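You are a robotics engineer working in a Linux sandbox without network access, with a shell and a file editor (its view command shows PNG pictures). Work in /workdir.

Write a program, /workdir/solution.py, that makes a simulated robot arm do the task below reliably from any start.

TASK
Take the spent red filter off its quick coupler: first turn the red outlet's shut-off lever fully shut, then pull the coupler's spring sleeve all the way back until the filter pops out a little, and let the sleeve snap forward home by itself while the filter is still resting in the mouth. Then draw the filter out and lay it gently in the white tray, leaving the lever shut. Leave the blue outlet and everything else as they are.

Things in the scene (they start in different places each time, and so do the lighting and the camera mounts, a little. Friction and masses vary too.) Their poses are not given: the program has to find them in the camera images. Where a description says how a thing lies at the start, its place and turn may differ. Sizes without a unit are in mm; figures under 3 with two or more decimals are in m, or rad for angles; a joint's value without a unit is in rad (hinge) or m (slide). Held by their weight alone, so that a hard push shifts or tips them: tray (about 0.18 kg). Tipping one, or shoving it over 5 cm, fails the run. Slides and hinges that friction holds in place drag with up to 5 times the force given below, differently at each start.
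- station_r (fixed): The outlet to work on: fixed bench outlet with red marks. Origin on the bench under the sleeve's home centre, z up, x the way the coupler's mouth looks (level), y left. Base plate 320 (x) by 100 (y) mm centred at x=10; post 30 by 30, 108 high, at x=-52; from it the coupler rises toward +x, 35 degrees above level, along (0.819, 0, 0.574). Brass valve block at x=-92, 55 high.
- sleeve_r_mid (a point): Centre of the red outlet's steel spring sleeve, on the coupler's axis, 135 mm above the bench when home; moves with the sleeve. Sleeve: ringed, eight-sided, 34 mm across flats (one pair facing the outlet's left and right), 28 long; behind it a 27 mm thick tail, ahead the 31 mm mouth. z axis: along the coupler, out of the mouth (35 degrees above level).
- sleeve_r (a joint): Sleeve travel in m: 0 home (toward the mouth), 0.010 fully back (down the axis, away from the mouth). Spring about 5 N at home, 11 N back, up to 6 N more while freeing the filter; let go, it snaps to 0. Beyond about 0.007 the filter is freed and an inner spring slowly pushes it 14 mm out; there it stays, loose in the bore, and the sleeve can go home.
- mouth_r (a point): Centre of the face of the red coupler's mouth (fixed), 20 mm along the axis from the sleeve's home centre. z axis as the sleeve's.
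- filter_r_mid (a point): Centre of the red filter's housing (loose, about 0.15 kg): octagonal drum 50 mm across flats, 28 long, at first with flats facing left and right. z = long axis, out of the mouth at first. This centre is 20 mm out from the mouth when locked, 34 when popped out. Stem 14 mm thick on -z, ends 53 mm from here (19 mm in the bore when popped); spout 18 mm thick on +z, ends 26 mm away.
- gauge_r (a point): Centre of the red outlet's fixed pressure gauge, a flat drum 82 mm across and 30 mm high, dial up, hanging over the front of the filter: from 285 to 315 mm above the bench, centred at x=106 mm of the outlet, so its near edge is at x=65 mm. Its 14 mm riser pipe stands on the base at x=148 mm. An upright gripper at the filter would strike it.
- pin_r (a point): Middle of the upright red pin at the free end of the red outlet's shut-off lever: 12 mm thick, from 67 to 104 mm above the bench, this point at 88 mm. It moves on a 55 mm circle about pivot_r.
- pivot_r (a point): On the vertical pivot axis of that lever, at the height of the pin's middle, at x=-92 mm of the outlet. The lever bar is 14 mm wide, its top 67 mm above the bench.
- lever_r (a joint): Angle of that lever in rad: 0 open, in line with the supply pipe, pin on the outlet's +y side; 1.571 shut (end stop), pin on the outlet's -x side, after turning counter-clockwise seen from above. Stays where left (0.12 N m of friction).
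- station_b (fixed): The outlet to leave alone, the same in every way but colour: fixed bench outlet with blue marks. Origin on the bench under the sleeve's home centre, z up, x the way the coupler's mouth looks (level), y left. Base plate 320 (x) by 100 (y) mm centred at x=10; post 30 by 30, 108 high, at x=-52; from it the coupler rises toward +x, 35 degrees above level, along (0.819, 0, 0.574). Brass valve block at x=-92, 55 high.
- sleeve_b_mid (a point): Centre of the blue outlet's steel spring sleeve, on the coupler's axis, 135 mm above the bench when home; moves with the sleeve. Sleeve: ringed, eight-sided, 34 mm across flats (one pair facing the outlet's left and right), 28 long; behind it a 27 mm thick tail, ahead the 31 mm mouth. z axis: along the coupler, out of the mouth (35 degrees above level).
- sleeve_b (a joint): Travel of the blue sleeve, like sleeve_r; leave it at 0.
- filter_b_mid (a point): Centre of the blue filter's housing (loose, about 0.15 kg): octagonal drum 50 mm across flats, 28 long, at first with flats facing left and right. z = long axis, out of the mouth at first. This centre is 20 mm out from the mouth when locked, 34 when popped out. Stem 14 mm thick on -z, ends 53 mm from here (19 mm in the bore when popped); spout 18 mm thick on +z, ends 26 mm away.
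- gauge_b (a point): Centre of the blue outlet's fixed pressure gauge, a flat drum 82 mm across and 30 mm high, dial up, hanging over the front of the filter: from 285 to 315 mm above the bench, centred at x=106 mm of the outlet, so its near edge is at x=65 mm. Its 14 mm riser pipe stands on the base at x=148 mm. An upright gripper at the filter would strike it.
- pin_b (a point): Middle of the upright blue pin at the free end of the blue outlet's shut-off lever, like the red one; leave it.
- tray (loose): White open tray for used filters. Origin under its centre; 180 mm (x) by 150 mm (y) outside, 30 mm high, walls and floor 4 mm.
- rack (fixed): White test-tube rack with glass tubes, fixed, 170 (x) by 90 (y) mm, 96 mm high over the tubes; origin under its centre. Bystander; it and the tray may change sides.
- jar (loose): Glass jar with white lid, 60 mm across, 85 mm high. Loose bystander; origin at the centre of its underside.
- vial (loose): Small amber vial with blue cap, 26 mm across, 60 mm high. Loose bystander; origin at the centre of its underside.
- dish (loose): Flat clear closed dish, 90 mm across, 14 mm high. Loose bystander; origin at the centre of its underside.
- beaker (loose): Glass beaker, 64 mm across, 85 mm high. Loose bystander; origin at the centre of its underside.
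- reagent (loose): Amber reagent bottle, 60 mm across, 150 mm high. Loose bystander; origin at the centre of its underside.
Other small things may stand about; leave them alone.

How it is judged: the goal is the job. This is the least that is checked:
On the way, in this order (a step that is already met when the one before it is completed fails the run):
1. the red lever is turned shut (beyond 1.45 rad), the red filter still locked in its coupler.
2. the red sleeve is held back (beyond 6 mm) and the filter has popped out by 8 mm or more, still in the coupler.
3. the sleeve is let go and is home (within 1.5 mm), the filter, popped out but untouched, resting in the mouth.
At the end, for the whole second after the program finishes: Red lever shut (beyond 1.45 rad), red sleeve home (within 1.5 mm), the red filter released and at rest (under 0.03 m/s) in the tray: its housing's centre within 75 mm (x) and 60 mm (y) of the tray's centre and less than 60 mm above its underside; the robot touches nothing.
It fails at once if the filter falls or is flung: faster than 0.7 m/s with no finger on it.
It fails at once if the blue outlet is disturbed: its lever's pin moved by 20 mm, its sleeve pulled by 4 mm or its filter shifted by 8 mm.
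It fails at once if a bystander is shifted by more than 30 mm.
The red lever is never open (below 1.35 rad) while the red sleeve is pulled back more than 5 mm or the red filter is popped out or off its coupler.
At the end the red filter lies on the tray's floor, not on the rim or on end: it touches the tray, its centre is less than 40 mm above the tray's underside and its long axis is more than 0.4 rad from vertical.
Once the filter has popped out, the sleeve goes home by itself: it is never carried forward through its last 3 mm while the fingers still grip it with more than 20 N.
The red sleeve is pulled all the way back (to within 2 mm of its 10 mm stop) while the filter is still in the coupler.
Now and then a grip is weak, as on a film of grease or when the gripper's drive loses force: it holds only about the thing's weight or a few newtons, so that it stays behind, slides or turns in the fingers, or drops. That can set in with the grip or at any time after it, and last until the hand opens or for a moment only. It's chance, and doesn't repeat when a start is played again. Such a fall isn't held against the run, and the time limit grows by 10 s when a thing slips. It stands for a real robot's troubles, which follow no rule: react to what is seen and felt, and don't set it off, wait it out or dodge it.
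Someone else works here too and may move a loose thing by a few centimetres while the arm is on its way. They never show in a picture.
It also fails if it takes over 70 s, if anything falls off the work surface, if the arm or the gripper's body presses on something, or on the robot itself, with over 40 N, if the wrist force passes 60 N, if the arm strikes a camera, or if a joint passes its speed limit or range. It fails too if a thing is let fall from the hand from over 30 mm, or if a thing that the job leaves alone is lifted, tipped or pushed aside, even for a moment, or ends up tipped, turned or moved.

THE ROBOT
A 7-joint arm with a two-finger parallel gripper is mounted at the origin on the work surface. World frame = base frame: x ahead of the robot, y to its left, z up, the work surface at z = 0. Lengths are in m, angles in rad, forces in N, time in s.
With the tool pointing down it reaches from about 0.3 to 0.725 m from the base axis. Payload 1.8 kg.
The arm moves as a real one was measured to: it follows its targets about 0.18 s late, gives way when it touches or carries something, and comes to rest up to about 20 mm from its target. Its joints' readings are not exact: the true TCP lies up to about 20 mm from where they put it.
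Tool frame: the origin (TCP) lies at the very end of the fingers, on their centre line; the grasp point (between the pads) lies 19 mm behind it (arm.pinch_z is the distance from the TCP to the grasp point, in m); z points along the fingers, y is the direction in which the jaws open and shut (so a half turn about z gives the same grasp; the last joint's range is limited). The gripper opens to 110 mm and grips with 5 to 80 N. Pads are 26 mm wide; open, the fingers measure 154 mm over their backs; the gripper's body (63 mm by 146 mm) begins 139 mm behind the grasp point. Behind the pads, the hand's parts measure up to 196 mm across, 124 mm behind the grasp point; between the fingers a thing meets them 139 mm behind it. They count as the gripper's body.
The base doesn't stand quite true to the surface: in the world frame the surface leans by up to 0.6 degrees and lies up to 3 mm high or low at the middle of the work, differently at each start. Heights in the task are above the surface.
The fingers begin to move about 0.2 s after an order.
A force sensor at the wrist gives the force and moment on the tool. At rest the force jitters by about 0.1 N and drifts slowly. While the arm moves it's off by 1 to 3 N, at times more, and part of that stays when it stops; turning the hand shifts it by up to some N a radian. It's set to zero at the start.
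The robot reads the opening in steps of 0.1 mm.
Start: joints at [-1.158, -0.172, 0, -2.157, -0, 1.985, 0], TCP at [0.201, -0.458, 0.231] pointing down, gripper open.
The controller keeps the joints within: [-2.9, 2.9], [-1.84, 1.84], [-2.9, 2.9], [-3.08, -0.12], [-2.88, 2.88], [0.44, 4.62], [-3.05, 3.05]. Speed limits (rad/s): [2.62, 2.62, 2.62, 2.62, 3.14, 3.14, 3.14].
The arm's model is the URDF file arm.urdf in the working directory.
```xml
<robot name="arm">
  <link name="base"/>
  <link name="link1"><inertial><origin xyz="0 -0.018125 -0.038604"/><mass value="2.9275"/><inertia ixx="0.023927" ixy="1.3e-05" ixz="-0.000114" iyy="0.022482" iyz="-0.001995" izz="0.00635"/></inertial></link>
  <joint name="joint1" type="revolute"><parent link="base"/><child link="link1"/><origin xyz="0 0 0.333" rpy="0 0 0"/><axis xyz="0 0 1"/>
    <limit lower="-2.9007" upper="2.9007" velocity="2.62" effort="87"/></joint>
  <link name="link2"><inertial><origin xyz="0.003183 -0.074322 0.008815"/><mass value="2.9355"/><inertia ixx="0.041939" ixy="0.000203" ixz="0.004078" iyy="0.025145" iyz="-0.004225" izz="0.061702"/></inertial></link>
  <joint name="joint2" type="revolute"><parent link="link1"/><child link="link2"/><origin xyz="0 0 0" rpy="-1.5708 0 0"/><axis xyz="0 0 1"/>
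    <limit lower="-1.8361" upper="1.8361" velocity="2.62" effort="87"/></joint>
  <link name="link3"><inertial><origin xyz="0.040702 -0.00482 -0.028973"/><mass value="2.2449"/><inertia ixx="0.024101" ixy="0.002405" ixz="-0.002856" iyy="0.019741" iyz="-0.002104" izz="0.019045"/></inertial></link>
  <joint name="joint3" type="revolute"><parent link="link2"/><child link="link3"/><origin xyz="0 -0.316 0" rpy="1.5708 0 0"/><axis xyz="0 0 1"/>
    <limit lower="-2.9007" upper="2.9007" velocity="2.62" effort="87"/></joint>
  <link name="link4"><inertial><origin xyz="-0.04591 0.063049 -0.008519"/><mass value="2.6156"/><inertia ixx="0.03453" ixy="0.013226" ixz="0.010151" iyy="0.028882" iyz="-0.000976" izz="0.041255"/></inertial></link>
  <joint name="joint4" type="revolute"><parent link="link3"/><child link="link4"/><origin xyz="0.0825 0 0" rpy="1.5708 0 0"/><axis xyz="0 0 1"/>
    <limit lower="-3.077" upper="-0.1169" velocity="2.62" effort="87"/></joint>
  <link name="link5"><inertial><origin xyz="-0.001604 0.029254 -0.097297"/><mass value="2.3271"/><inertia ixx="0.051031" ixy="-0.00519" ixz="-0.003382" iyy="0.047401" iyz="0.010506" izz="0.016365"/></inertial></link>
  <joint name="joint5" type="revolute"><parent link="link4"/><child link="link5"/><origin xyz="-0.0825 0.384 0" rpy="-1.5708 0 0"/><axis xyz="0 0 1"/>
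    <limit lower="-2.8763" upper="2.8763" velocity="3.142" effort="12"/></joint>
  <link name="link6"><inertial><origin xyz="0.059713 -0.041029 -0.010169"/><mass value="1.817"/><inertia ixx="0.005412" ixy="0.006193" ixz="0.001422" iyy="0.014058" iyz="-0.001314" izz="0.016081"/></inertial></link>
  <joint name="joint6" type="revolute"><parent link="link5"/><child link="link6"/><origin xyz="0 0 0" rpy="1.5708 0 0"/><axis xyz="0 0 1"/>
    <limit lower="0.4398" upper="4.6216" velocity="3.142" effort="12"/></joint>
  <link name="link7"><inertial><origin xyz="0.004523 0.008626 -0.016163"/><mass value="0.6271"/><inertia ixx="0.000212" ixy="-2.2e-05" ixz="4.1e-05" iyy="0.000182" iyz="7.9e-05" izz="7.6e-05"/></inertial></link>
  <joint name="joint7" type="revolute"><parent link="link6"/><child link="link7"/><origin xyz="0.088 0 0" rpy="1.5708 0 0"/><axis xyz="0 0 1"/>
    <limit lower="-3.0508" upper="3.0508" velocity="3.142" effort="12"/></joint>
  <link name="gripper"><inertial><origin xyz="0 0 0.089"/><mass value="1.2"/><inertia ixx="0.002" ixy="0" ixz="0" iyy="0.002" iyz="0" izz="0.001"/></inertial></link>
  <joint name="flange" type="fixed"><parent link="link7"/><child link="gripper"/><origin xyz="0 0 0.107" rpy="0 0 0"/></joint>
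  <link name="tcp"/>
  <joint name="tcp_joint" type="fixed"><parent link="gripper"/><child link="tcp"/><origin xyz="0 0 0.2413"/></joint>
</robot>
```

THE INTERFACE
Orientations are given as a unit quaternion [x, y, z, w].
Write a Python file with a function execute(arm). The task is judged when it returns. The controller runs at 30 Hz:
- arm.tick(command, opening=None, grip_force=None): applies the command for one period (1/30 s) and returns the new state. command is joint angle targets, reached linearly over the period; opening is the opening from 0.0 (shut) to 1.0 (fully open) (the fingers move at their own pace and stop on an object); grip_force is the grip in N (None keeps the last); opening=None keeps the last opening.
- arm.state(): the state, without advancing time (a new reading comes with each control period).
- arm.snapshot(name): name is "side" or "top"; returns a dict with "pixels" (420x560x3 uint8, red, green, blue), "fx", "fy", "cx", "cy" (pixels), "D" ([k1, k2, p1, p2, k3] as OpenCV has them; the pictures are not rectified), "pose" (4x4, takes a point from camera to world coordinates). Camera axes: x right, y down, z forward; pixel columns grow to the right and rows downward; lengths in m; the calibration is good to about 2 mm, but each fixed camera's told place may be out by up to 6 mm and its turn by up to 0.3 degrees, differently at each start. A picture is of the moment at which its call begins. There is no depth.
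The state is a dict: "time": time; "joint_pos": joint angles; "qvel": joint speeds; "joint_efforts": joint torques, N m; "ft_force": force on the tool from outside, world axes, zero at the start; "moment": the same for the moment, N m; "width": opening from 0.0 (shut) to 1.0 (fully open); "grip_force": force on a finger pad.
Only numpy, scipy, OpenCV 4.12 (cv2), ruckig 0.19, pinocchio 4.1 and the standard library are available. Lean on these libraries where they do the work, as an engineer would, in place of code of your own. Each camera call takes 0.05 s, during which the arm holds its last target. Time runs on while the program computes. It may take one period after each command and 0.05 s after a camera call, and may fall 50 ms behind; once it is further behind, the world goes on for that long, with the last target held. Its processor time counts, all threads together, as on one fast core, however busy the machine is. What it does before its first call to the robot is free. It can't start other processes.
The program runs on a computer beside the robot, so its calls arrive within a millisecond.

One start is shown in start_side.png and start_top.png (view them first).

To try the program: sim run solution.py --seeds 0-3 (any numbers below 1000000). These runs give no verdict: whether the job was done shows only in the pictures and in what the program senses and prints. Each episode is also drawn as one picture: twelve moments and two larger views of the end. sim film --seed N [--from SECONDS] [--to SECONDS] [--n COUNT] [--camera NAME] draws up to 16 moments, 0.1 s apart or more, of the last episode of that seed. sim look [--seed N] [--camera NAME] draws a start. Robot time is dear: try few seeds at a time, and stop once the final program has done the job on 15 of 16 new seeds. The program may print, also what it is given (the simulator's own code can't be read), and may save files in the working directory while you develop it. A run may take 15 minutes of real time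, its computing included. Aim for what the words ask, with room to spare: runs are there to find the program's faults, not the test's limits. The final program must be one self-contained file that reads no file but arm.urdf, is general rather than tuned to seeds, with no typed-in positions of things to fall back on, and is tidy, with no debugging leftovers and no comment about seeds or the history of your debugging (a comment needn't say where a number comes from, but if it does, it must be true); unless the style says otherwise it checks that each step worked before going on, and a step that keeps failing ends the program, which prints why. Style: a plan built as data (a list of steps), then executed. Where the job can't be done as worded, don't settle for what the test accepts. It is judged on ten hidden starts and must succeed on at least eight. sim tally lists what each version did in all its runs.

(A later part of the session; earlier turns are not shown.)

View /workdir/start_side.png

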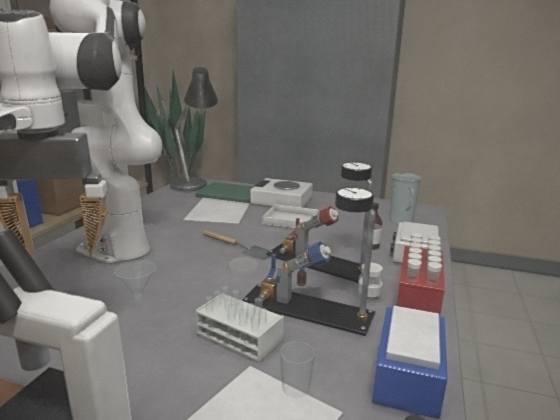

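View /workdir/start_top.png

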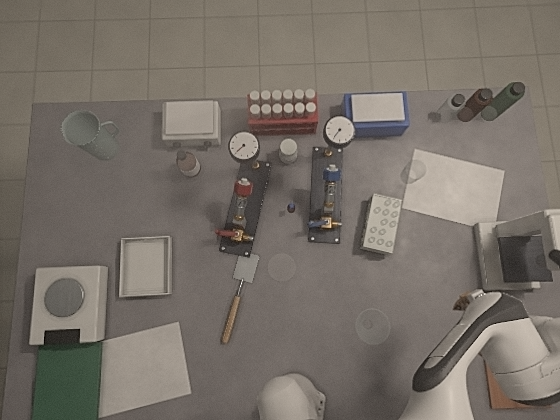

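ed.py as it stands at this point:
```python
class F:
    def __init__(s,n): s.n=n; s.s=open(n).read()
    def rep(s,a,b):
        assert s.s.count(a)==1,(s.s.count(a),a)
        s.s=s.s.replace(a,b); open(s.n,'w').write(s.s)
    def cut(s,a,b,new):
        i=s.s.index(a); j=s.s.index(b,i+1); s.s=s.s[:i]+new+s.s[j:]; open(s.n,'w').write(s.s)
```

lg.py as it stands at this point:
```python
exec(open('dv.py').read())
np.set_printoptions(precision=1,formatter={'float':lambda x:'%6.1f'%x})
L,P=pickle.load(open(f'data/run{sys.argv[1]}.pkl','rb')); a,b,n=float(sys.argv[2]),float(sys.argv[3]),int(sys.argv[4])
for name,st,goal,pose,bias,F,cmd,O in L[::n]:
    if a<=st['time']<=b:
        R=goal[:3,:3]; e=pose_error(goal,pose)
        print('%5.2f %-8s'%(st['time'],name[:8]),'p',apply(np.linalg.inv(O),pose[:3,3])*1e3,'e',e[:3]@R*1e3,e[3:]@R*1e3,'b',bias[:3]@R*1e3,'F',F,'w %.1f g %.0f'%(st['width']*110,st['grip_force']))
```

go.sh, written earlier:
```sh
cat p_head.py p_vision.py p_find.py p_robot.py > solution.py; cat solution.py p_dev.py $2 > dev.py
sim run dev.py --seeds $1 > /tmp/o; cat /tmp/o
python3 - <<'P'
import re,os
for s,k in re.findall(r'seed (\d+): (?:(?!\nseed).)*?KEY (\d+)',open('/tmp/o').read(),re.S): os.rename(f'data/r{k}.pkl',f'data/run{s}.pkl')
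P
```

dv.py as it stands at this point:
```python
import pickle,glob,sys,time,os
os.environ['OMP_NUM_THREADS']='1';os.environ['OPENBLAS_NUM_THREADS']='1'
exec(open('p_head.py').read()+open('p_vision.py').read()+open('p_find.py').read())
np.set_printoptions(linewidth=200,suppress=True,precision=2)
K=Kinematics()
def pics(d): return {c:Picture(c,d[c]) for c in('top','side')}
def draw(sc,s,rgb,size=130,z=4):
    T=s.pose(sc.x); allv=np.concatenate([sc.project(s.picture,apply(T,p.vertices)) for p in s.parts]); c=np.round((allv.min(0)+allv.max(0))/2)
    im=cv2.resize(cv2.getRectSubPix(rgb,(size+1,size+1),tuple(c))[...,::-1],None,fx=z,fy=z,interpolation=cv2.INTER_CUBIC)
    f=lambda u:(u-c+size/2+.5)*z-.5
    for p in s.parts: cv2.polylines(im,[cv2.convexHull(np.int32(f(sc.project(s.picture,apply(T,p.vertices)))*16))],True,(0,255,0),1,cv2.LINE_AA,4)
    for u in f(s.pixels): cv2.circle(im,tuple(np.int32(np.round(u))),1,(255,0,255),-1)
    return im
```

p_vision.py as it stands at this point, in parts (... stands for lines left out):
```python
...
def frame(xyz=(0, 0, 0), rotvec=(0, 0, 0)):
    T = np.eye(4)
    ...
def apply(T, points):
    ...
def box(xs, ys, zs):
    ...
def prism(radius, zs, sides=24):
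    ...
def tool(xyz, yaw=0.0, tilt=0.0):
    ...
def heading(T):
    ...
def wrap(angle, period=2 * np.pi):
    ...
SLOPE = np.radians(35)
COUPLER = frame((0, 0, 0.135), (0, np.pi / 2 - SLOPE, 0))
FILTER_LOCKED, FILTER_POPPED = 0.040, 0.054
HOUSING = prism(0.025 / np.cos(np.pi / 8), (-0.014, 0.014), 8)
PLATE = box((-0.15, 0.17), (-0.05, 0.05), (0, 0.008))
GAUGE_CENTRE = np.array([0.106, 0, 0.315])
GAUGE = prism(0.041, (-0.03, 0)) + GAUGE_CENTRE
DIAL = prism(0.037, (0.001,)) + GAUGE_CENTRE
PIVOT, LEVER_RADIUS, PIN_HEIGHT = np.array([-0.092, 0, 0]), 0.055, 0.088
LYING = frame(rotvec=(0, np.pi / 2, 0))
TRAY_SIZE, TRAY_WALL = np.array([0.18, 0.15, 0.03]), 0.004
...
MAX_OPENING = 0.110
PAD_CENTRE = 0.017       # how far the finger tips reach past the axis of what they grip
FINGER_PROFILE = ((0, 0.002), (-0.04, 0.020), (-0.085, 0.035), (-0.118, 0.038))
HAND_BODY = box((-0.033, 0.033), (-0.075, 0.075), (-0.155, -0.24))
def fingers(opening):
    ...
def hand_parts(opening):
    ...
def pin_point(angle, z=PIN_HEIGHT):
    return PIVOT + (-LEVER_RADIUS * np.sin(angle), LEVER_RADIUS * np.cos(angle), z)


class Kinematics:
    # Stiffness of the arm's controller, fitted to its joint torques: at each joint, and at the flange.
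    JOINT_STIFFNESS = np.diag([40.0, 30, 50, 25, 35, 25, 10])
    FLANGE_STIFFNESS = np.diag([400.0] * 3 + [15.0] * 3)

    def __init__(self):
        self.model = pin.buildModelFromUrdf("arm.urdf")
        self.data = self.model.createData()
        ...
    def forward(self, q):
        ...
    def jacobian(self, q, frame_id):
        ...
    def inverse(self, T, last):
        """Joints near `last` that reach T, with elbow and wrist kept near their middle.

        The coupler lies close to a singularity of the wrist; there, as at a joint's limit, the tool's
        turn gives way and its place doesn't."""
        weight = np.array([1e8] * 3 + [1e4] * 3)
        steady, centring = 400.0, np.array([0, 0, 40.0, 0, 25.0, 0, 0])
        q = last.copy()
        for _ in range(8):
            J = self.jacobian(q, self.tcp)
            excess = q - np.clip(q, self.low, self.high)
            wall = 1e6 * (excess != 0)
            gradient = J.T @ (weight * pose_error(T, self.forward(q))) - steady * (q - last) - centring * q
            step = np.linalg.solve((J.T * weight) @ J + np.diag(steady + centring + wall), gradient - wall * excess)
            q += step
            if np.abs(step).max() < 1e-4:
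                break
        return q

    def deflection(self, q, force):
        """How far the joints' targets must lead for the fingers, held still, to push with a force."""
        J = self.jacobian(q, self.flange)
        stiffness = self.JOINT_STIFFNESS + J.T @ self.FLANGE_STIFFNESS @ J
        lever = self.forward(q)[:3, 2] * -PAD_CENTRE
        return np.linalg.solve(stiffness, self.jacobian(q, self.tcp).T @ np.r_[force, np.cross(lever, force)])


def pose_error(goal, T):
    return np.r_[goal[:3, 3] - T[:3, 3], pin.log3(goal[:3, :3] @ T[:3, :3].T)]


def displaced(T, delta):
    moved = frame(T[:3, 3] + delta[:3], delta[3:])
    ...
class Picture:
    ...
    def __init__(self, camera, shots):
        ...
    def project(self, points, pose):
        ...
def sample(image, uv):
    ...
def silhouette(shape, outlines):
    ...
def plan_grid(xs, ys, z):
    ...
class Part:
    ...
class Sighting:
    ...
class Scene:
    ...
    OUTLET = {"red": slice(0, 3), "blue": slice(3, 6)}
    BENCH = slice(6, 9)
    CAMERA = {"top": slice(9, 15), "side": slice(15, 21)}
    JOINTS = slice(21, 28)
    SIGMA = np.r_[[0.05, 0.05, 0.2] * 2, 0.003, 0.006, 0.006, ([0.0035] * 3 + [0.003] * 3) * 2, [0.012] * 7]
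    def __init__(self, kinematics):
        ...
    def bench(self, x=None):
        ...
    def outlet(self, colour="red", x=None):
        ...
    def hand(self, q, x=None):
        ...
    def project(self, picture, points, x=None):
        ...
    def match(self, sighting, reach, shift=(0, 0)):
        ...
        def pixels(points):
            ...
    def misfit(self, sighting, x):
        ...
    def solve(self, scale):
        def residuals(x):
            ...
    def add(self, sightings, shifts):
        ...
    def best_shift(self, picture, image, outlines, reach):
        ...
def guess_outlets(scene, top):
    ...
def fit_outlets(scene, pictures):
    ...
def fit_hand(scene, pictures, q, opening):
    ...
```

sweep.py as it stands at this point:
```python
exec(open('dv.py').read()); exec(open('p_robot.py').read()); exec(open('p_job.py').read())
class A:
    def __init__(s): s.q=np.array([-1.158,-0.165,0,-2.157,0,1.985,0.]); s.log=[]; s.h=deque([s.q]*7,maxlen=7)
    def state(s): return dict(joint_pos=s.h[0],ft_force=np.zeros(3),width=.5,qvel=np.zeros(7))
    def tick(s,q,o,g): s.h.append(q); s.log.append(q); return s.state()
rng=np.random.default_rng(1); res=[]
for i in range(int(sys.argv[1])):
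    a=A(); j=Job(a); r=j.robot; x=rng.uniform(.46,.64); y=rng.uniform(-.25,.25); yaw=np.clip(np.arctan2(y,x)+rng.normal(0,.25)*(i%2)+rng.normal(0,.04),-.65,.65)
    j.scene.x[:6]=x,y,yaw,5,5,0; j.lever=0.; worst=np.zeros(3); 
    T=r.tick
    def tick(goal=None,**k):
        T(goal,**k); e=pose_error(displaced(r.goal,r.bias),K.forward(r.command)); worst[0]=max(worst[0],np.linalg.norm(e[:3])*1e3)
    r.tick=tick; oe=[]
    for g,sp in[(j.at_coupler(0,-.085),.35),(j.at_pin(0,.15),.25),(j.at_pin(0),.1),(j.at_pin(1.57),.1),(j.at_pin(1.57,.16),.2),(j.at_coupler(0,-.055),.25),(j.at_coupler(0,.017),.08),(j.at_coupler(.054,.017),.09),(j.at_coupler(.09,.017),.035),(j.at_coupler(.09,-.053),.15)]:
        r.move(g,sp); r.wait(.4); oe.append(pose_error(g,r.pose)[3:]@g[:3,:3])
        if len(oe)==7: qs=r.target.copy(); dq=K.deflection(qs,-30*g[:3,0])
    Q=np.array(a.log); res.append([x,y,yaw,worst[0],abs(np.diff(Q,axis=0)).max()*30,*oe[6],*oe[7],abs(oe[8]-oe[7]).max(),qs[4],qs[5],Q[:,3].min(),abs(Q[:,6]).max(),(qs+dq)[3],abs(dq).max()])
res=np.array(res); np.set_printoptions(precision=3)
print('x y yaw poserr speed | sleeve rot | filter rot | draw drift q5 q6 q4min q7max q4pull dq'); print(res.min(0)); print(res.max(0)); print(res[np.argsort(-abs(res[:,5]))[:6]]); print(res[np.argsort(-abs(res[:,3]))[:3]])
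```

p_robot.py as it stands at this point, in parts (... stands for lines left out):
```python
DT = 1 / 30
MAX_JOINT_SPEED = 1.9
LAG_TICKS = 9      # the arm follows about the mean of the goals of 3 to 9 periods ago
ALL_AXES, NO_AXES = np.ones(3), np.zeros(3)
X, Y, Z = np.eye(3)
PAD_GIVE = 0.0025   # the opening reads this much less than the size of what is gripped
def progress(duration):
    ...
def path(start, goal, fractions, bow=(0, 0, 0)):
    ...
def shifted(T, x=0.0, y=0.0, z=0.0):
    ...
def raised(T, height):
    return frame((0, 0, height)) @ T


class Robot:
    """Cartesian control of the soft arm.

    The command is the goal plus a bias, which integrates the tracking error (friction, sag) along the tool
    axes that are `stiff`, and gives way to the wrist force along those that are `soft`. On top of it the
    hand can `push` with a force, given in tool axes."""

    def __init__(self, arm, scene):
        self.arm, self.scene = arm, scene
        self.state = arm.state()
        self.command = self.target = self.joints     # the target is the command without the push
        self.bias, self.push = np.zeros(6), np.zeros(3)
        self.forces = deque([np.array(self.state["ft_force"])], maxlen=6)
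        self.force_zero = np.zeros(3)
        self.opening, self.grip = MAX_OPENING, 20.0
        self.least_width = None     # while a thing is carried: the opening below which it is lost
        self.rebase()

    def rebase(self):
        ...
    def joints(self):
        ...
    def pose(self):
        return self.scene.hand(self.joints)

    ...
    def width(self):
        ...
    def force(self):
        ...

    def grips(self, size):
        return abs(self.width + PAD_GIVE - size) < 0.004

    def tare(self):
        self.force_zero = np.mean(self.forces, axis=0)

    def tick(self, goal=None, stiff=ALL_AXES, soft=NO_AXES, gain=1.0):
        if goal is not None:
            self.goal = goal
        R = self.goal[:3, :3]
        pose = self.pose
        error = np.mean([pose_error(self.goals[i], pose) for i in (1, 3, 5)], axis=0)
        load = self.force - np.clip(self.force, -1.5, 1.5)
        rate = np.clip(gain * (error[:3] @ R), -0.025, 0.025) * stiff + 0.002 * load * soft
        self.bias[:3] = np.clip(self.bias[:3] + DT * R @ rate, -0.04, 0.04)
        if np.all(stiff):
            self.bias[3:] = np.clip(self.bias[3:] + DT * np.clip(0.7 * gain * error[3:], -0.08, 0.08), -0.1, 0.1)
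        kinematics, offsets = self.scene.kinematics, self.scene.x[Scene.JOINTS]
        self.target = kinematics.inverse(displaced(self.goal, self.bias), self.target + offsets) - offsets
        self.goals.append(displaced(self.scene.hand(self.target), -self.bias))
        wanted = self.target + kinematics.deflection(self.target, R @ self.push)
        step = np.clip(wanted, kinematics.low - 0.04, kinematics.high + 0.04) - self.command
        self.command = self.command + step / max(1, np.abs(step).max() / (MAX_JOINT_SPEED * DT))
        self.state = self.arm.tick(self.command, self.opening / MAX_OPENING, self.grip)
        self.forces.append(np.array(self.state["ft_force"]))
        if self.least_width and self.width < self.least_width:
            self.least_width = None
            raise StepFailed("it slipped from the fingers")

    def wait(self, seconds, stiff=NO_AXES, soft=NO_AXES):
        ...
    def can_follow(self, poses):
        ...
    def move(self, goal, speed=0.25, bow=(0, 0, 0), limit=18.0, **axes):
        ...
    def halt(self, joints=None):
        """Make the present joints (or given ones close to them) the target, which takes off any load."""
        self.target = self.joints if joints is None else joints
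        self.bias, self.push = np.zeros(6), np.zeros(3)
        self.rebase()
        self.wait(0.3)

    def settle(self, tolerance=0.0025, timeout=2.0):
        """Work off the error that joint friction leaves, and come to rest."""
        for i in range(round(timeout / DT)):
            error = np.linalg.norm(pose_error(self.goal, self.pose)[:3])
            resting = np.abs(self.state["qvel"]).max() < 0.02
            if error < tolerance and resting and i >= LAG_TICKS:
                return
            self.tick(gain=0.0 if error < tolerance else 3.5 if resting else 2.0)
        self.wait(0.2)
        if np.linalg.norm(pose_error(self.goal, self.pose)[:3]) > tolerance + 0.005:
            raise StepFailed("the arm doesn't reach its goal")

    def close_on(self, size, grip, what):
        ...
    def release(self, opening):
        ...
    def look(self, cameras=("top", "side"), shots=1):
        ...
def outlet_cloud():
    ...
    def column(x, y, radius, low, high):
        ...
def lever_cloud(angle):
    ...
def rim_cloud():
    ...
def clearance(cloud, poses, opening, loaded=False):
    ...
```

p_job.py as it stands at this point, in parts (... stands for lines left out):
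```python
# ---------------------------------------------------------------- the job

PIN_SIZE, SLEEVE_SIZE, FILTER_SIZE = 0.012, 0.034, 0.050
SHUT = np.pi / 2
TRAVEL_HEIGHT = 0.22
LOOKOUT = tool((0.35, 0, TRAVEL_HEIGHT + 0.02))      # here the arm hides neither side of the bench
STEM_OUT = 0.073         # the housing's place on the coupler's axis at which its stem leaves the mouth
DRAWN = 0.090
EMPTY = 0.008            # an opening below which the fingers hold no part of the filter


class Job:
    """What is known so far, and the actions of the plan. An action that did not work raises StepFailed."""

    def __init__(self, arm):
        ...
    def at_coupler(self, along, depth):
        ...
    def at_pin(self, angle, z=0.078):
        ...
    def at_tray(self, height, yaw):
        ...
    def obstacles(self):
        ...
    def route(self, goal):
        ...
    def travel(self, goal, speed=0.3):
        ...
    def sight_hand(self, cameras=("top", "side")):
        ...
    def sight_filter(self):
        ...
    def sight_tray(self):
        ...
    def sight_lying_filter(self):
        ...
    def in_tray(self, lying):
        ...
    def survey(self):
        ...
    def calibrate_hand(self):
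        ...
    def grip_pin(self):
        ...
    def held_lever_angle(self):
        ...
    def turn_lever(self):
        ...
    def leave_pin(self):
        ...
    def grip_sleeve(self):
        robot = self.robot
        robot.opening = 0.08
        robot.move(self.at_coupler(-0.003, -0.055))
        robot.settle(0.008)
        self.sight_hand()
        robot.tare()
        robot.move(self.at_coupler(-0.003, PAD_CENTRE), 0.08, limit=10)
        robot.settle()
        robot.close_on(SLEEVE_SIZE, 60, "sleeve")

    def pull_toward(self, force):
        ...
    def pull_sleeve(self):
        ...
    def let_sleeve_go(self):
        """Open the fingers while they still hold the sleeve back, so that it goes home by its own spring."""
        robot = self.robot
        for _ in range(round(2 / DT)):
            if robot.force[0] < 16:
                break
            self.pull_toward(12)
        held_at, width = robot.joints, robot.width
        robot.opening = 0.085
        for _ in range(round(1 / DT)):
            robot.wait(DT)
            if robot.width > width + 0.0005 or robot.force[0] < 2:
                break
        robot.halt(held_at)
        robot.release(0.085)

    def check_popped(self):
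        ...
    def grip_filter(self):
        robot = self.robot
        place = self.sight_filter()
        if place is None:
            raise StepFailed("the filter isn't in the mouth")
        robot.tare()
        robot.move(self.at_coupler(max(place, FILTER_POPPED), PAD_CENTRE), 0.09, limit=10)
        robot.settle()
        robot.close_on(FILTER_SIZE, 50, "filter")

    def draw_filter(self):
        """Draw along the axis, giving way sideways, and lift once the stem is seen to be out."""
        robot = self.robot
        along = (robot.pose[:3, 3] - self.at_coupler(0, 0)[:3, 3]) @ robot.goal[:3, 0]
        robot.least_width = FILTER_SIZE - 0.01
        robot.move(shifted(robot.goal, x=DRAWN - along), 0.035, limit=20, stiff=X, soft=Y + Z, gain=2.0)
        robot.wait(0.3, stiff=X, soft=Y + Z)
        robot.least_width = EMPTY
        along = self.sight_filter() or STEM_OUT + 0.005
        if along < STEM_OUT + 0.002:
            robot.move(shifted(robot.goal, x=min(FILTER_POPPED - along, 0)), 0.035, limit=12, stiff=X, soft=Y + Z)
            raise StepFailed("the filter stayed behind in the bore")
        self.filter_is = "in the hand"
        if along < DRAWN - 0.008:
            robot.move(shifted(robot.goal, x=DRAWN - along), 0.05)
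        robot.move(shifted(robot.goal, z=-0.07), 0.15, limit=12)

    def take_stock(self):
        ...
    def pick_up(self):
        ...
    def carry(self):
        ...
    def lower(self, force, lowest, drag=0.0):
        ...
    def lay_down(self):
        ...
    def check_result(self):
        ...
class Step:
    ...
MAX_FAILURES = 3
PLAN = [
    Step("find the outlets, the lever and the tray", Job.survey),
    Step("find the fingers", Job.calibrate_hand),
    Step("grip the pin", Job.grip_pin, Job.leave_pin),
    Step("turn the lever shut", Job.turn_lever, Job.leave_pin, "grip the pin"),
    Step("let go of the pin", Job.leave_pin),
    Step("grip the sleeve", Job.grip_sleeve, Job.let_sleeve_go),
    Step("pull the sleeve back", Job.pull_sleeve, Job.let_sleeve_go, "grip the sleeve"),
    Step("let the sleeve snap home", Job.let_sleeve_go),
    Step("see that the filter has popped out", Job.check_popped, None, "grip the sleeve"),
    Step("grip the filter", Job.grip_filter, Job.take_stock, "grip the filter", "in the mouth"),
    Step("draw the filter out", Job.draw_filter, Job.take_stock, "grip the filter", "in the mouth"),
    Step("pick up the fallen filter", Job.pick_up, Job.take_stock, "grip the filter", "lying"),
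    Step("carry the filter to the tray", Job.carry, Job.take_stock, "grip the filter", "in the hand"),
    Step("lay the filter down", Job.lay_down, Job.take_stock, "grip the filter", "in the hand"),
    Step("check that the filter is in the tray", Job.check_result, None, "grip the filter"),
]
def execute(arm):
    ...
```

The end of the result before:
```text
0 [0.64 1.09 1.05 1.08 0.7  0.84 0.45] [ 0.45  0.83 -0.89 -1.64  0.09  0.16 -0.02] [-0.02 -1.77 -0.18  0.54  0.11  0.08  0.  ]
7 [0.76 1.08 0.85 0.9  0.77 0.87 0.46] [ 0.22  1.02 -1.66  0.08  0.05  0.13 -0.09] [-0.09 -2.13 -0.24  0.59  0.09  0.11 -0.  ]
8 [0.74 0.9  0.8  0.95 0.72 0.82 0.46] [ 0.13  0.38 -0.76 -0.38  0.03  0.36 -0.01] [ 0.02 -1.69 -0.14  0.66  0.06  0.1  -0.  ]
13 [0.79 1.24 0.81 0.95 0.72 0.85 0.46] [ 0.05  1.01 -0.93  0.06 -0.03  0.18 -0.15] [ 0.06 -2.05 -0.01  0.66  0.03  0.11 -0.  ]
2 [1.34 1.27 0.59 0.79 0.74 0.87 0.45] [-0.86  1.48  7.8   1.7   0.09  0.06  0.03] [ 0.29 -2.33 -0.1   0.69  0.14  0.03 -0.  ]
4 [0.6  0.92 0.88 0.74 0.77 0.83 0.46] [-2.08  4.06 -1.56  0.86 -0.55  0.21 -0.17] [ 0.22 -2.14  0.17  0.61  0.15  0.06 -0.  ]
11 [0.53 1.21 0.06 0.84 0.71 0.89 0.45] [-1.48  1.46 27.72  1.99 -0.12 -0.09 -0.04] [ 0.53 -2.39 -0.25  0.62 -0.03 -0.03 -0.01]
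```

```bash
cd /workdir; python3 - <<'E'
from ed import F
f=F('p_vision.py')
f.rep('''    FLANGE_STIFFNESS = np.diag([400.0] * 3 + [15.0] * 3)
''','''    FLANGE_STIFFNESS = np.diag([400.0] * 3 + [15.0] * 3)
    # Torques that the controller leaves uncompensated: some of the weight, and most of the joints' friction.
    SAG = np.array([0, -1.9, 0, 0.6, 0, 0.1, 0])
    FRICTION = np.array([0.5, 0.75, 0.55, 0.6, 0.55, 0.62, 0.34])
''')
f.rep("[0, 0, 40.0, 0, 25.0, 0, 0]","[0, 0, 3000.0, 0, 25.0, 0, 0]")
f.cut("    def deflection","def pose_error",'''    def lead(self, q, sliding, force):
        """How far the command must lead q to carry the weight, overcome friction and push with the fingers."""
        J = self.jacobian(q, self.flange)
        stiffness = self.JOINT_STIFFNESS + J.T @ self.FLANGE_STIFFNESS @ J
        wrench = np.r_[force, np.cross(self.forward(q)[:3, 2] * -PAD_CENTRE, force)]
        return np.linalg.solve(stiffness, self.SAG + self.FRICTION * sliding + self.jacobian(q, self.tcp).T @ wrench)


''')
f=F('p_robot.py')
f.rep("self.joints     # the target is the command without the push\n","self.joints\n        self.sliding = np.zeros(7)      # from -1 to 1: the way each joint's target has last been moving\n")
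f.rep('''    The command is the goal plus a bias, which integrates the tracking error (friction, sag) along the tool
    axes that are `stiff`, and gives way to the wrist force along those that are `soft`. On top of it the
    hand can `push` with a force, given in tool axes."""''','''    The joints' target is the goal plus a bias, which integrates the tracking error along the tool axes that
    are `stiff`, and gives way to the wrist force along those that are `soft`. The command leads the target
    by what it takes to overcome friction and to `push` with a force, given in tool axes."""''')
f.rep('''        self.target = kinematics.inverse(displaced(self.goal, self.bias), self.target + offsets) - offsets
''','''        target = kinematics.inverse(displaced(self.goal, self.bias), self.target + offsets) - offsets
        self.sliding = np.clip(self.sliding + (target - self.target) / 0.003, -1, 1)
        self.target = target
''')
f.rep("kinematics.deflection(self.target, R @ self.push)","kinematics.lead(self.target, self.sliding, R @ self.push)")
f.rep("        self.bias, self.push = np.zeros(6), np.zeros(3)\n        self.rebase()","        self.bias, self.push, self.sliding = np.zeros(6), np.zeros(3), np.zeros(7)\n        self.rebase()")
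f.cut("        for i in range(round(timeout","        self.wait(0.2)",'''        places = deque(maxlen=5)
        for i in range(round(timeout / DT)):
            places.append(self.pose[:3, 3])
            error = np.linalg.norm(self.goal[:3, 3] - places[-1])
            resting = np.linalg.norm(places[-1] - places[0]) < 0.0006
            if error < tolerance and resting and i >= LAG_TICKS:
                return
            self.tick(gain=0.0 if error < tolerance else 2.0 if resting else 1.0)
''')
f.rep("soft=NO_AXES, gain=1.0)","soft=NO_AXES, gain=0.6)")
f.rep("tolerance=0.0025, timeout=2.0","tolerance=0.0025, timeout=1.5")
f=F('p_job.py')
f.s=f.s.replace("0.085)","WIDE)").replace("robot.opening = 0.085","robot.opening = WIDE").replace("robot.opening = 0.08\n","robot.opening = WIDE\n").replace("-WIDE)","-0.085)")
f.rep("DRAWN = 0.090\n","DRAWN = 0.092\nWIDE = 0.10              # the opening with which the fingers pass the filter\n")
f.rep("max(place, FILTER_POPPED), PAD","max(place, FILTER_POPPED) - 0.001, PAD")
f.rep("if along < DRAWN - 0.008:","if along < STEM_OUT + 0.009:")
f.rep("x=DRAWN - along), 0.05)","x=0.01), 0.05)")
f=F('sweep.py'); f.rep("K.deflection(qs,","K.lead(qs,0,"); f.rep("K.forward(r.command)","K.forward(r.target)")
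E
grep -n "WIDE\|0.085" p_job.py; bash go.sh 7,0,14,15 | grep -v -e route -e drawn -e KEY -e leave_pin -e survey -e ' tray \['; python3 lg.py 0 4 24 8
```

```text
9:WIDE = 0.10              # the opening with which the fingers pass the filter
130:        for along, depth, lean in ((0.0, -0.085, 0.0), (0.025, -0.085, 0.2), (-0.02, -0.12, 0.1)):
186:        robot.opening = WIDE
223:        robot.opening = WIDE
229:        robot.release(WIDE)
274:        robot.release(WIDE)
seed 7: ran (47.49 s, 2.06 s of it while the program computed)
  peaks (forces smoothed over 0.04 s; joint_speed as a share of its limit): {'wrist_N': 24.69, 'joint_speed': 0.56}
  printed:
          hand [1. 1.] [-7.32 -0.03 -9.99]
      3.4 calibrate_hand  tcp [-64.96   0.82 190.66] F [-0.41 -0.01 -0.08] w 110.0 lever 0.16
          hand [0.98] [-2.06  0.22  1.14]
      8.6 grip_pin        tcp [-99.37  54.03  77.45] F [ 0.47 -0.18  0.62] w 9.2 lever 0.16
     12.2 turn_lever      tcp [-149.08   -3.19   76.83] F [ 2.19 -0.58  1.6 ] w 9.3 lever 1.63
          hand [1.   0.96] [ 0.21 -0.11 -0.88]
     18.7 grip_sleeve     tcp [  9.53  -1.46 119.43] F [-0.4   0.33 -0.5 ] w 31.3 lever 1.63
          seat 53 t 21.0
     21.1 pull_sleeve     tcp [ -0.47  -1.4  111.61] F [24.66  0.36  0.06] w 31.3 lever 1.63
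     22.6 let_sleeve_go   tcp [ -3.78  -2.01 108.41] F [-0.02  0.1  -0.11] w 100.0 lever 1.63
          seat 53 t 22.6
          seat 53 t 22.6
     25.4 grip_filter     tcp [ 53.77  -1.37 151.74] F [-0.19  0.84 -0.22] w 48.9 lever 1.63
    Could not grip the filter: the grip on the filter is weak.
          seat 54 t 27.5
     27.6 take_stock      tcp [-12.09  -0.85 208.2 ] F [-0.48 -0.16 -0.52] w 100.0 lever 1.63
          seat 54 t 27.5
     30.8 grip_filter     tcp [ 55.65  -1.28 152.14] F [-0.15 -0.44  0.91] w 46.8 lever 1.63
          seat 87 t 32.5
     33.5 draw_filter     tcp [ 57.51  -0.83 225.44] F [-0.04 -0.05  1.17] w 46.8 lever 1.63
     36.7 carry           tcp [-173.08  403.59  207.06] F [-0.74 -0.14 -0.14] w 46.8 lever 1.63
          touch height 7.2
     42.4 lay_down        tcp [-174.77  400.37   81.88] F [-0.03 -0.06 -2.6 ] w 70.0 lever 1.63
          lying: in tray frame [12.88  5.34 24.98] [1.   0.01] outlet frame [-180.18  402.38   24.98]
     46.1 check_result    tcp [-250.84 -391.03  227.28] F [ 0.34 -0.26 -1.44] w 70.0 lever 1.63
    Done: the lever is shut and the red filter lies in the tray.
seed 0: ran (41.21 s, 1.94 s of it while the program computed)
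  peaks (forces smoothed over 0.04 s; joint_speed as a share of its limit): {'wrist_N': 24.54, 'joint_speed': 0.74}
  printed:
          hand [0.88 0.99] [-1.64 -5.33 -6.24]
      4.1 calibrate_hand  tcp [-50.67   1.64 191.63] F [-0.97  0.4   0.04] w 110.0 lever 0.34
          hand [0.81] [-3.56  0.88 -0.46]
      9.5 grip_pin        tcp [-109.21   53.19   77.75] F [0.04 0.   0.16] w 9.2 lever 0.34
     12.8 turn_lever      tcp [-149.87   -3.01   77.7 ] F [ 2.3  -2.78  5.4 ] w 9.2 lever 1.63
          hand [0.92 0.99] [-0.27  0.61  0.  ]
     18.6 grip_sleeve     tcp [  8.53  -2.07 116.94] F [-1.34  1.8  -3.58] w 31.3 lever 1.63
          seat 53 t 20.9
     21.0 pull_sleeve     tcp [ -0.65  -2.02 110.23] F [24.78 -0.62 -1.2 ] w 31.3 lever 1.63
     22.5 let_sleeve_go   tcp [ -2.9    2.05 109.5 ] F [ 0.11 -0.25 -0.04] w 100.0 lever 1.63
          seat 50 t 22.5
          seat 50 t 22.5
     25.4 grip_filter     tcp [ 52.94  -1.78 151.75] F [-0.19  0.52 -1.14] w 47.5 lever 1.63
          seat 88 t 27.1
     28.1 draw_filter     tcp [ 57.36   2.32 226.37] F [-0.39 -0.23  0.32] w 47.5 lever 1.63
     31.2 carry           tcp [  -5.3  -497.76  204.44] F [-0.36 -0.07  0.  ] w 47.5 lever 1.63
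          touch height 7.2
     36.8 lay_down        tcp [  -9.35 -496.21   81.32] F [-0.08  0.55 -2.81] w 70.0 lever 1.63
          lying: in tray frame [18.8   5.4  25.03] [1.   0.01] outlet frame [  -7.31 -486.67   25.03]
     39.8 check_result    tcp [-192.32 -685.92  227.56] F [ 0.04 -1.08 -1.86] w 70.0 lever 1.63
    Done: the lever is shut and the red filter lies in the tray.
seed 14: ran (42.68 s, 1.84 s of it while the program computed)
  peaks (forces smoothed over 0.04 s; joint_speed as a share of its limit): {'wrist_N': 24.65, 'joint_speed': 0.61}
  printed:
          hand [1.   0.97] [-5.46  8.12 -7.44]
      3.7 calibrate_hand  tcp [-55.62  16.29 194.96] F [ 0.16 -0.21  0.15] w 110.0 lever -0.02
          hand [0.96] [-0.48 -3.2  -0.04]
      9.5 grip_pin        tcp [-91.15  54.47  77.47] F [0.84 0.71 0.09] w 9.2 lever -0.02
     13.2 turn_lever      tcp [-149.9    -3.47   77.15] F [-2.64 -2.28 -2.53] w 9.2 lever 1.63
          hand [0.95 0.95] [ 0.09 -0.11  0.12]
     19.0 grip_sleeve     tcp [  8.27  -1.84 117.72] F [-1.42  0.68  0.16] w 31.3 lever 1.63
          seat 54 t 21.3
     21.4 pull_sleeve     tcp [ -0.95  -1.71 110.77] F [24.72  0.76 -1.24] w 31.3 lever 1.63
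     23.0 let_sleeve_go   tcp [ -3.21  -4.08 108.83] F [ 0.04 -0.15  0.08] w 100.0 lever 1.63
          seat 54 t 23.0
          seat 54 t 23.0
     25.8 grip_filter     tcp [ 52.91  -0.44 151.78] F [-0.24  0.98  0.03] w 47.6 lever 1.63
          seat 91 t 27.6
     28.5 draw_filter     tcp [ 58.93  -2.9  227.03] F [-0.43  0.59  0.45] w 47.6 lever 1.63
     32.0 carry           tcp [ 88.55 392.9  211.35] F [ 0.22 -0.23  0.45] w 47.6 lever 1.63
          touch height 7.2
     37.5 lay_down        tcp [ 78.87 389.72  82.2 ] F [-0.   -0.41 -2.18] w 70.0 lever 1.63
          lying: in tray frame [14.45  3.7  25.  ] [ 0.98 -0.17] outlet frame [ 77.85 392.21  25.  ]
     41.3 check_result    tcp [-460.36 -260.56  221.04] F [-0.09  0.06 -1.5 ] w 70.0 lever 1.63
    Done: the lever is shut and the red filter lies in the tray.
seed 15: ran (42.78 s, 1.85 s of it while the program computed)
  peaks (forces smoothed over 0.04 s; joint_speed as a share of its limit): {'wrist_N': 24.92, 'joint_speed': 0.64}
  printed:
          hand [0.9 1. ] [-4.73 -3.56 -3.46]
      4.1 calibrate_hand  tcp [-55.3    1.47 195.29] F [-0.3   0.2  -0.33] w 110.0 lever 0.24
          hand [1.] [-3.94  1.08 -0.37]
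      9.6 grip_pin        tcp [-104.92   54.73   77.65] F [-0.42  0.35  0.24] w 9.3 lever 0.24
     13.0 turn_lever      tcp [-148.09   -1.76   76.71] F [ 2.19 -3.24  3.06] w 9.3 lever 1.61
          hand [0.96 1.  ] [-0.04 -0.61 -0.58]
     18.8 grip_sleeve     tcp [  8.27  -1.02 117.88] F [-0.62  1.13 -1.54] w 31.1 lever 1.61
          seat 52 t 21.1
     21.2 pull_sleeve     tcp [ -1.05  -0.79 111.19] F [25.02 -1.55  0.32] w 31.1 lever 1.61
     22.7 let_sleeve_go   tcp [ -3.62   2.2  107.8 ] F [-0.07  0.14 -0.1 ] w 100.0 lever 1.61
          seat 54 t 22.7
          seat 54 t 22.7
     25.7 grip_filter     tcp [ 53.86  -1.41 151.99] F [ 0.03 -0.26 -0.04] w 47.4 lever 1.61
          seat 86 t 27.4
     28.4 draw_filter     tcp [ 53.66   4.35 226.39] F [-0.53 -0.42  0.89] w 47.4 lever 1.61
     33.2 carry           tcp [ 328.61 -410.35  210.55] F [-0.2   0.65 -0.32] w 47.4 lever 1.61
          touch height 10.8
     38.7 lay_down        tcp [ 325.22 -408.22   86.57] F [-0.09  0.73 -2.76] w 70.0 lever 1.61
          lying: in tray frame [22.64  1.02 25.07] [1.  0.1] outlet frame [ 330.02 -402.8    25.07]
     41.4 check_result    tcp [  27.89 -622.74  237.27] F [ 0.28 -0.29 -1.56] w 70.0 lever 1.61
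    Done: the lever is shut and the red filter lies in the tray.
4 run
 4.31 grip_pin p [ -50.8    1.7  191.6] e [   3.3    6.7   -5.0] [  -3.0   -3.7   24.4] b [  -1.5   -8.2    4.3] F [  -0.9    0.4    0.1] w 110.0 g 0
 4.58 grip_pin p [ -53.2    1.0  191.7] e [  -5.0   -0.2   -2.5] [ -42.2  -49.7  125.2] b [  -1.7   -7.0    3.3] F [  -0.8    0.5    0.5] w 51.3 g 0
 4.84 grip_pin p [ -66.3    5.2  188.6] e [ -14.3   -5.8    4.8] [ -77.5  -92.2  212.4] b [  -3.0   -6.6    2.8] F [  -0.3    1.4    0.1] w 50.0 g 0
 5.11 grip_pin p [ -82.6   21.9  177.5] e [ -13.4   -1.0    8.1] [ -82.9  -92.3  228.3] b [  -4.5   -6.2    3.2] F [  -0.1    0.9    0.8] w 50.0 g 0
 5.38 grip_pin p [ -97.6   40.4  161.5] e [  -7.4    3.3    5.4] [ -66.2  -80.0  205.3] b [  -5.2   -5.4    3.6] F [  -0.5   -0.1   -0.2] w 50.0 g 0
 5.64 grip_pin p [-105.1   51.8  148.9] e [  -1.3    4.6   -1.4] [ -24.7  -34.8   89.2] b [  -5.1   -4.8    3.3] F [  -0.1   -0.3    0.0] w 50.0 g 0
 5.91 grip_pin p [-107.4   55.0  145.0] e [   2.0    3.8   -5.0] [   0.3   -6.5   10.6] b [  -4.9   -4.4    2.9] F [   0.3   -0.5   -0.0] w 50.0 g 0
 6.42 grip_pin p [-111.3   55.7  144.4] e [   2.8    3.5   -4.5] [   2.3   -3.5   -0.5] b [  -4.8   -4.3    2.6] F [   0.0    0.0    0.2] w 50.0 g 0
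 6.69 grip_pin p [-111.2   55.6  144.4] e [   2.7    3.1    4.2] [   3.5   -4.6   -0.6] b [  -4.3   -3.8    1.9] F [  -0.1   -0.1   -0.0] w 50.0 g 0
 6.96 grip_pin p [-111.2   55.1  135.5] e [   2.6    1.9   18.9] [   5.9   -6.5   -1.1] b [  -3.9   -3.3    2.0] F [  -0.2    0.4   -0.9] w 50.0 g 0
 7.22 grip_pin p [-111.2   54.8  109.2] e [   2.8    0.8   17.2] [   6.9   -6.4   -3.0] b [  -3.5   -2.9    2.5] F [  -0.3    0.0   -0.2] w 50.0 g 0
 7.49 grip_pin p [-110.9   54.3   84.4] e [   2.4    0.3    5.8] [   8.3   -6.0   -6.0] b [  -3.1   -2.8    2.7] F [  -0.5    0.1    0.1] w 50.0 g 0
 7.76 grip_pin p [-110.6   53.6   74.9] e [   1.7    0.3   -3.1] [  10.6   -6.0   -6.7] b [  -2.8   -2.7    2.4] F [  -0.2    0.1    0.5] w 50.0 g 0
 8.03 grip_pin p [-110.1   53.7   75.0] e [   1.7    0.8   -3.0] [   9.4   -5.2   -5.8] b [  -2.1   -2.5    1.0] F [   0.0    0.1    0.1] w 50.0 g 0
 8.29 grip_pin p [-109.2   53.7   76.8] e [   1.3    1.6   -1.2] [   6.0   -3.3   -3.9] b [  -1.6   -2.2    0.2] F [   0.0   -0.1    0.0] w 50.0 g 0
 8.56 grip_pin p [-109.4   53.1   77.8] e [   0.9    1.3   -0.2] [   4.2   -2.4   -3.4] b [  -1.6   -2.2    0.2] F [  -0.2   -0.1    0.1] w 50.0 g 0
 8.82 grip_pin p [-109.6   53.0   77.7] e [   0.8    1.1   -0.3] [   4.4   -2.5   -3.3] b [  -1.6   -2.2    0.2] F [  -0.1   -0.2    0.5] w 12.6 g 1
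 9.09 grip_pin p [-109.2   53.2   77.7] e [   0.9    1.5   -0.3] [   3.1   -1.5   -3.5] b [  -1.6   -2.2    0.2] F [  -0.1    0.0    0.1] w 9.2 g 20
 9.36 grip_pin p [-109.2   53.2   77.7] e [   0.9    1.5   -0.3] [   3.1   -1.5   -3.5] b [  -1.6   -2.2    0.2] F [  -0.1    0.0    0.1] w 9.2 g 20
 9.62 turn_lev p [-109.2   53.1   77.7] e [   0.8    1.2   -0.3] [   3.2   -1.2   -0.4] b [  -1.5   -1.7    0.2] F [  -0.5   -0.0   -0.1] w 9.2 g 20
 9.89 turn_lev p [-109.4   53.1   77.8] e [   0.1    9.4   -0.2] [   1.0   -0.2 -115.2] b [  -1.1   -1.2    0.1] F [  -0.4   -0.9    0.6] w 9.2 g 20
10.16 turn_lev p [-114.3   51.1   77.8] e [  -1.6   15.8   -0.2] [  -6.2    0.8 -158.3] b [  -1.2    2.0    0.0] F [  -1.0   -2.9    1.6] w 9.2 g 20
10.43 turn_lev p [-126.6   43.6   77.7] e [  -0.9   13.3   -0.3] [  -5.5   -0.6 -152.3] b [  -2.3    5.7    0.1] F [  -0.6   -4.0    2.7] w 9.2 g 20
10.69 turn_lev p [-137.0   33.4   77.7] e [  -0.0   10.7   -0.3] [  -3.9   -1.2 -141.9] b [  -3.7    7.6    0.4] F [   1.5   -4.1    2.8] w 9.2 g 20
10.96 turn_lev p [-144.1   21.8   77.6] e [   0.7    9.3   -0.4] [  -3.2   -1.9 -136.7] b [  -5.2    8.1    0.8] F [   1.5   -3.9    3.9] w 9.2 g 20
11.22 turn_lev p [-148.1   10.1   77.6] e [   1.7    6.0   -0.4] [  -3.4   -3.0  -89.2] b [  -6.0    8.1    1.2] F [   0.5   -4.3    3.7] w 9.2 g 20
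11.49 turn_lev p [-149.4    2.0   77.5] e [   2.4    3.1   -0.5] [  -3.5   -4.1  -30.7] b [  -6.0    8.0    1.6] F [   0.8   -3.8    3.7] w 9.2 g 20
11.76 turn_lev p [-149.7   -2.2   77.5] e [   2.7    4.1   -0.5] [  -3.7   -4.6   15.4] b [  -5.3    8.0    1.9] F [  -0.3   -4.3    2.4] w 9.2 g 20
12.03 turn_lev p [-149.8   -3.6   77.6] e [   2.8    7.8   -0.4] [  -4.0   -5.0   19.0] b [  -4.6    9.2    2.5] F [   0.5   -9.5    6.4] w 9.2 g 20
12.29 turn_lev p [-149.8   -3.8   77.6] e [   2.8   12.7   -0.4] [  -5.9   -3.5   17.5] b [  -3.9   12.8    3.5] F [  -0.6  -13.5    6.6] w 9.2 g 20
12.56 turn_lev p [-149.9   -4.1   77.6] e [  -0.0   -0.0    0.0] [  -1.3    0.2   -0.4] b [   0.0    0.0    0.0] F [  -1.1  -18.8    8.2] w 9.3 g 20
12.82 turn_lev p [-149.9   -3.0   77.7] e [  -0.0    1.0    0.1] [  -5.2   -0.9    0.2] b [   0.0    0.0    0.0] F [   2.3   -2.8    5.4] w 9.2 g 20
13.09 leave_pi p [-149.8   -3.0   77.7] e [  -0.0    0.0    0.0] [  -0.1   -0.1   -0.0] b [   0.0    0.0    0.0] F [   1.9   -2.4    5.3] w 9.2 g 20
13.36 leave_pi p [-149.8   -3.0   77.7] e [  -0.0    0.0    0.0] [  -0.1   -0.1   -0.0] b [   0.0    0.0    0.0] F [   0.3   -0.9    2.7] w 14.1 g 0
13.62 leave_pi p [-149.8   -3.0   77.7] e [  -0.0   -0.0   -1.9] [  -0.1   -0.1   -0.0] b [  -0.0    0.0    0.0] F [  -1.1    0.1    0.1] w 49.8 g 0
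13.89 leave_pi p [-150.8   -3.5   85.3] e [   0.9   -1.4  -37.5] [   2.1    3.0    1.0] b [  -0.0    0.0   -0.2] F [  -1.4    0.5    1.8] w 50.0 g 0
14.16 leave_pi p [-150.5   -1.9  133.6] e [   0.4    0.3  -21.5] [   1.8    3.7    6.1] b [   0.2   -0.1   -1.8] F [  -1.0   -0.6   -0.3] w 50.0 g 0
14.43 grip_sle p [-147.9   -0.3  163.3] e [   8.8    2.2    6.4] [ -15.4   40.4    8.4] b [   0.2    0.2   -1.7] F [  -1.0    0.1   -0.9] w 54.7 g 0
14.69 grip_sle p [-117.4   -4.0  163.7] e [  28.3   -2.5    5.6] [  -2.8  180.0    6.4] b [   0.0    0.2   -0.7] F [  -1.1    0.6   -0.1] w 99.6 g 0
14.96 grip_sle p [ -65.2   -2.1  173.8] e [  21.6   -1.9   10.3] [   2.1  157.5    5.8] b [  -0.6   -0.1   -0.8] F [  -1.0    0.9   -0.7] w 100.0 g 0
15.22 grip_sle p [ -39.4   -1.3  178.4] e [   4.3   -1.3    3.1] [   2.6   20.7    2.7] b [  -0.9   -0.2   -0.7] F [  -1.2   -0.0    0.2] w 100.0 g 0
15.49 grip_sle p [ -37.5   -1.9  178.7] e [   2.7   -1.9    2.3] [   4.5    3.6    4.0] b [  -0.9   -0.2   -0.7] F [  -1.1    0.2   -0.1] w 100.0 g 0
16.11 grip_sle p [ -36.9   -1.0  179.0] e [   2.1   -1.4    7.2] [   2.5   -1.2    2.3] b [  -0.5   -0.5   -0.3] F [   0.1   -0.1   -0.1] w 100.0 g 0
16.38 grip_sle p [ -31.3   -1.4  175.0] e [  -0.1   -1.6   22.3] [  -4.1   -3.9    2.2] b [  -0.3   -0.7    0.4] F [   0.3    0.3   -0.6] w 100.0 g 0
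16.64 grip_sle p [ -18.8   -3.3  156.0] e [   0.5   -3.3   24.8] [  -4.0   -3.4    2.0] b [  -0.3   -1.1    1.8] F [   0.2   -0.0   -0.2] w 100.0 g 0
16.91 grip_sle p [  -4.2   -2.9  133.7] e [   1.2   -2.9   16.2] [   0.6    3.0    2.1] b [  -0.2   -1.7    3.1] F [   0.5    0.0    0.2] w 100.0 g 0
17.18 grip_sle p [   5.2   -1.5  118.3] e [   2.3   -1.5    0.3] [   5.5   11.8    2.2] b [   0.2   -2.2    3.8] F [   0.4   -0.3    0.2] w 100.0 g 0
17.44 grip_sle p [   7.7    0.3  117.0] e [   1.0    0.3   -2.2] [   5.5   12.4    2.2] b [   0.7   -2.3    3.4] F [   0.1    0.2    0.1] w 100.0 g 0
17.71 grip_sle p [   8.0    0.5  117.4] e [   0.6    0.5   -2.0] [   5.1   11.8    2.0] b [   0.7   -2.3    3.4] F [  -0.2    0.1    0.0] w 100.0 g 0
17.98 grip_sle p [   8.0    0.4  117.4] e [   0.5    0.4   -2.1] [   5.3   11.8    2.0] b [   0.7   -2.3    3.4] F [  -0.4    5.1   -3.8] w 35.2 g 9
18.24 grip_sle p [   8.6   -2.0  116.9] e [   0.4   -2.0   -2.7] [   9.5   12.3   -0.4] b [   0.7   -1.2    3.4] F [  -2.3    3.3   -6.0] w 31.3 g 60
18.51 grip_sle p [   8.5   -2.1  116.9] e [   0.4   -2.1   -2.7] [   9.6   12.3   -0.5] b [   0.7   -0.5    3.4] F [  -1.5    2.0   -3.9] w 31.3 g 60
18.77 pull_sle p [   8.5   -2.1  116.9] e [   0.5   -2.1   -2.7] [   9.6   12.4   -0.5] b [   0.7   -0.4    2.8] F [   1.0    0.5   -0.9] w 31.3 g 60
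19.04 pull_sle p [   8.2   -2.2  116.7] e [   0.8   -2.2   -2.7] [   9.5   12.8   -0.3] b [   0.7   -0.4    2.8] F [   5.5   -0.0   -0.4] w 31.3 g 60
19.31 pull_sle p [   4.8   -2.2  114.2] e [   5.0   -2.2   -2.8] [   6.2   17.6    1.3] b [   0.7   -0.4    2.4] F [   7.7   -0.5   -2.7] w 31.3 g 60
19.57 pull_sle p [  -0.1   -2.1  110.7] e [  11.0   -2.1   -2.9] [   4.0   24.7    2.9] b [   0.7   -0.4    1.8] F [  11.1   -1.2   -2.7] w 31.3 g 60
19.84 pull_sle p [  -0.4   -2.1  110.5] e [  11.4   -2.1   -2.8] [   4.0   25.3    2.4] b [   0.7   -0.8    2.2] F [  16.7   -3.2    3.4] w 31.3 g 60
20.11 pull_sle p [  -0.5   -2.1  110.3] e [  11.6   -2.1   -2.9] [   4.0   25.6    2.7] b [   0.7   -1.3    2.6] F [  21.0   -1.2   -0.5] w 31.3 g 60
20.38 pull_sle p [  -0.6   -2.0  110.3] e [  11.7   -2.0   -2.9] [   4.0   25.7    2.8] b [   0.7   -1.3    2.5] F [  23.0   -0.5   -1.6] w 31.3 g 60
20.64 pull_sle p [  -0.6   -2.0  110.2] e [  11.7   -2.0   -2.9] [   4.0   25.8    2.8] b [   0.7   -1.3    2.5] F [  24.4   -0.6   -1.2] w 31.3 g 60
21.01 let_slee p [  -0.7   -2.0  110.2] e [  11.8   -2.0   -2.9] [   4.0   25.8    2.9] b [   0.7   -1.3    2.5] F [  24.8   -0.7   -1.2] w 31.3 g 60
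21.27 let_slee p [  -0.6   -2.0  110.3] e [  11.6   -2.0   -2.9] [   3.9   25.6    2.8] b [   0.7   -1.3    2.5] F [  22.1   -0.0   -1.9] w 31.3 g 60
21.54 let_slee p [  -0.4   -1.9  110.5] e [  11.4   -1.9   -2.8] [   3.8   25.3    2.7] b [   0.7   -1.3    1.9] F [  16.7    1.1   -2.4] w 31.3 g 60
21.81 let_slee p [  -0.4   -1.9  110.6] e [  11.3   -1.9   -2.8] [   3.7   25.2    2.6] b [   0.7   -1.3    1.8] F [  14.9    0.3   -0.3] w 31.3 g 60
22.07 let_slee p [ -11.9   -2.5  100.2] e [  15.3   -0.6   -2.3] [   3.1   22.3    5.0] b [   0.0    0.0    0.0] F [  -0.3    0.2   -0.2] w 98.0 g 0
22.34 let_slee p [  -2.9    2.2  109.5] e [   2.7    4.1    0.6] [  -3.6    8.7    3.1] b [   0.0    0.0    0.0] F [   0.5   -0.5   -0.1] w 100.0 g 0
22.81 grip_fil p [  -2.9    2.0  109.5] e [   2.8    3.9    0.5] [  -3.3    8.8    3.1] b [   0.1    0.2    0.0] F [  -0.1    0.1   -0.0] w 100.0 g 0
23.07 grip_fil p [  -1.5    0.5  109.9] e [  13.3    2.1   -0.6] [  -0.7   13.3    2.8] b [   0.6    0.7    0.1] F [  -0.5    0.1   -0.4] w 100.0 g 0
23.34 grip_fil p [  13.2   -2.1  121.2] e [  21.5   -1.3   -1.0] [   1.4   15.5    1.1] b [   1.2    0.8    0.0] F [  -0.5   -0.1   -0.1] w 100.0 g 0
23.61 grip_fil p [  35.4   -1.6  141.5] e [  15.6   -1.5    2.2] [  -2.7    7.9   -0.4] b [   1.8    0.7    0.2] F [   0.2   -0.1    0.3] w 100.0 g 0
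23.88 grip_fil p [  51.0   -1.4  154.5] e [   0.1   -1.4    3.7] [  -3.8    0.2   -1.1] b [   1.8    0.4    1.0] F [   0.8    0.0   -0.4] w 100.0 g 0
```

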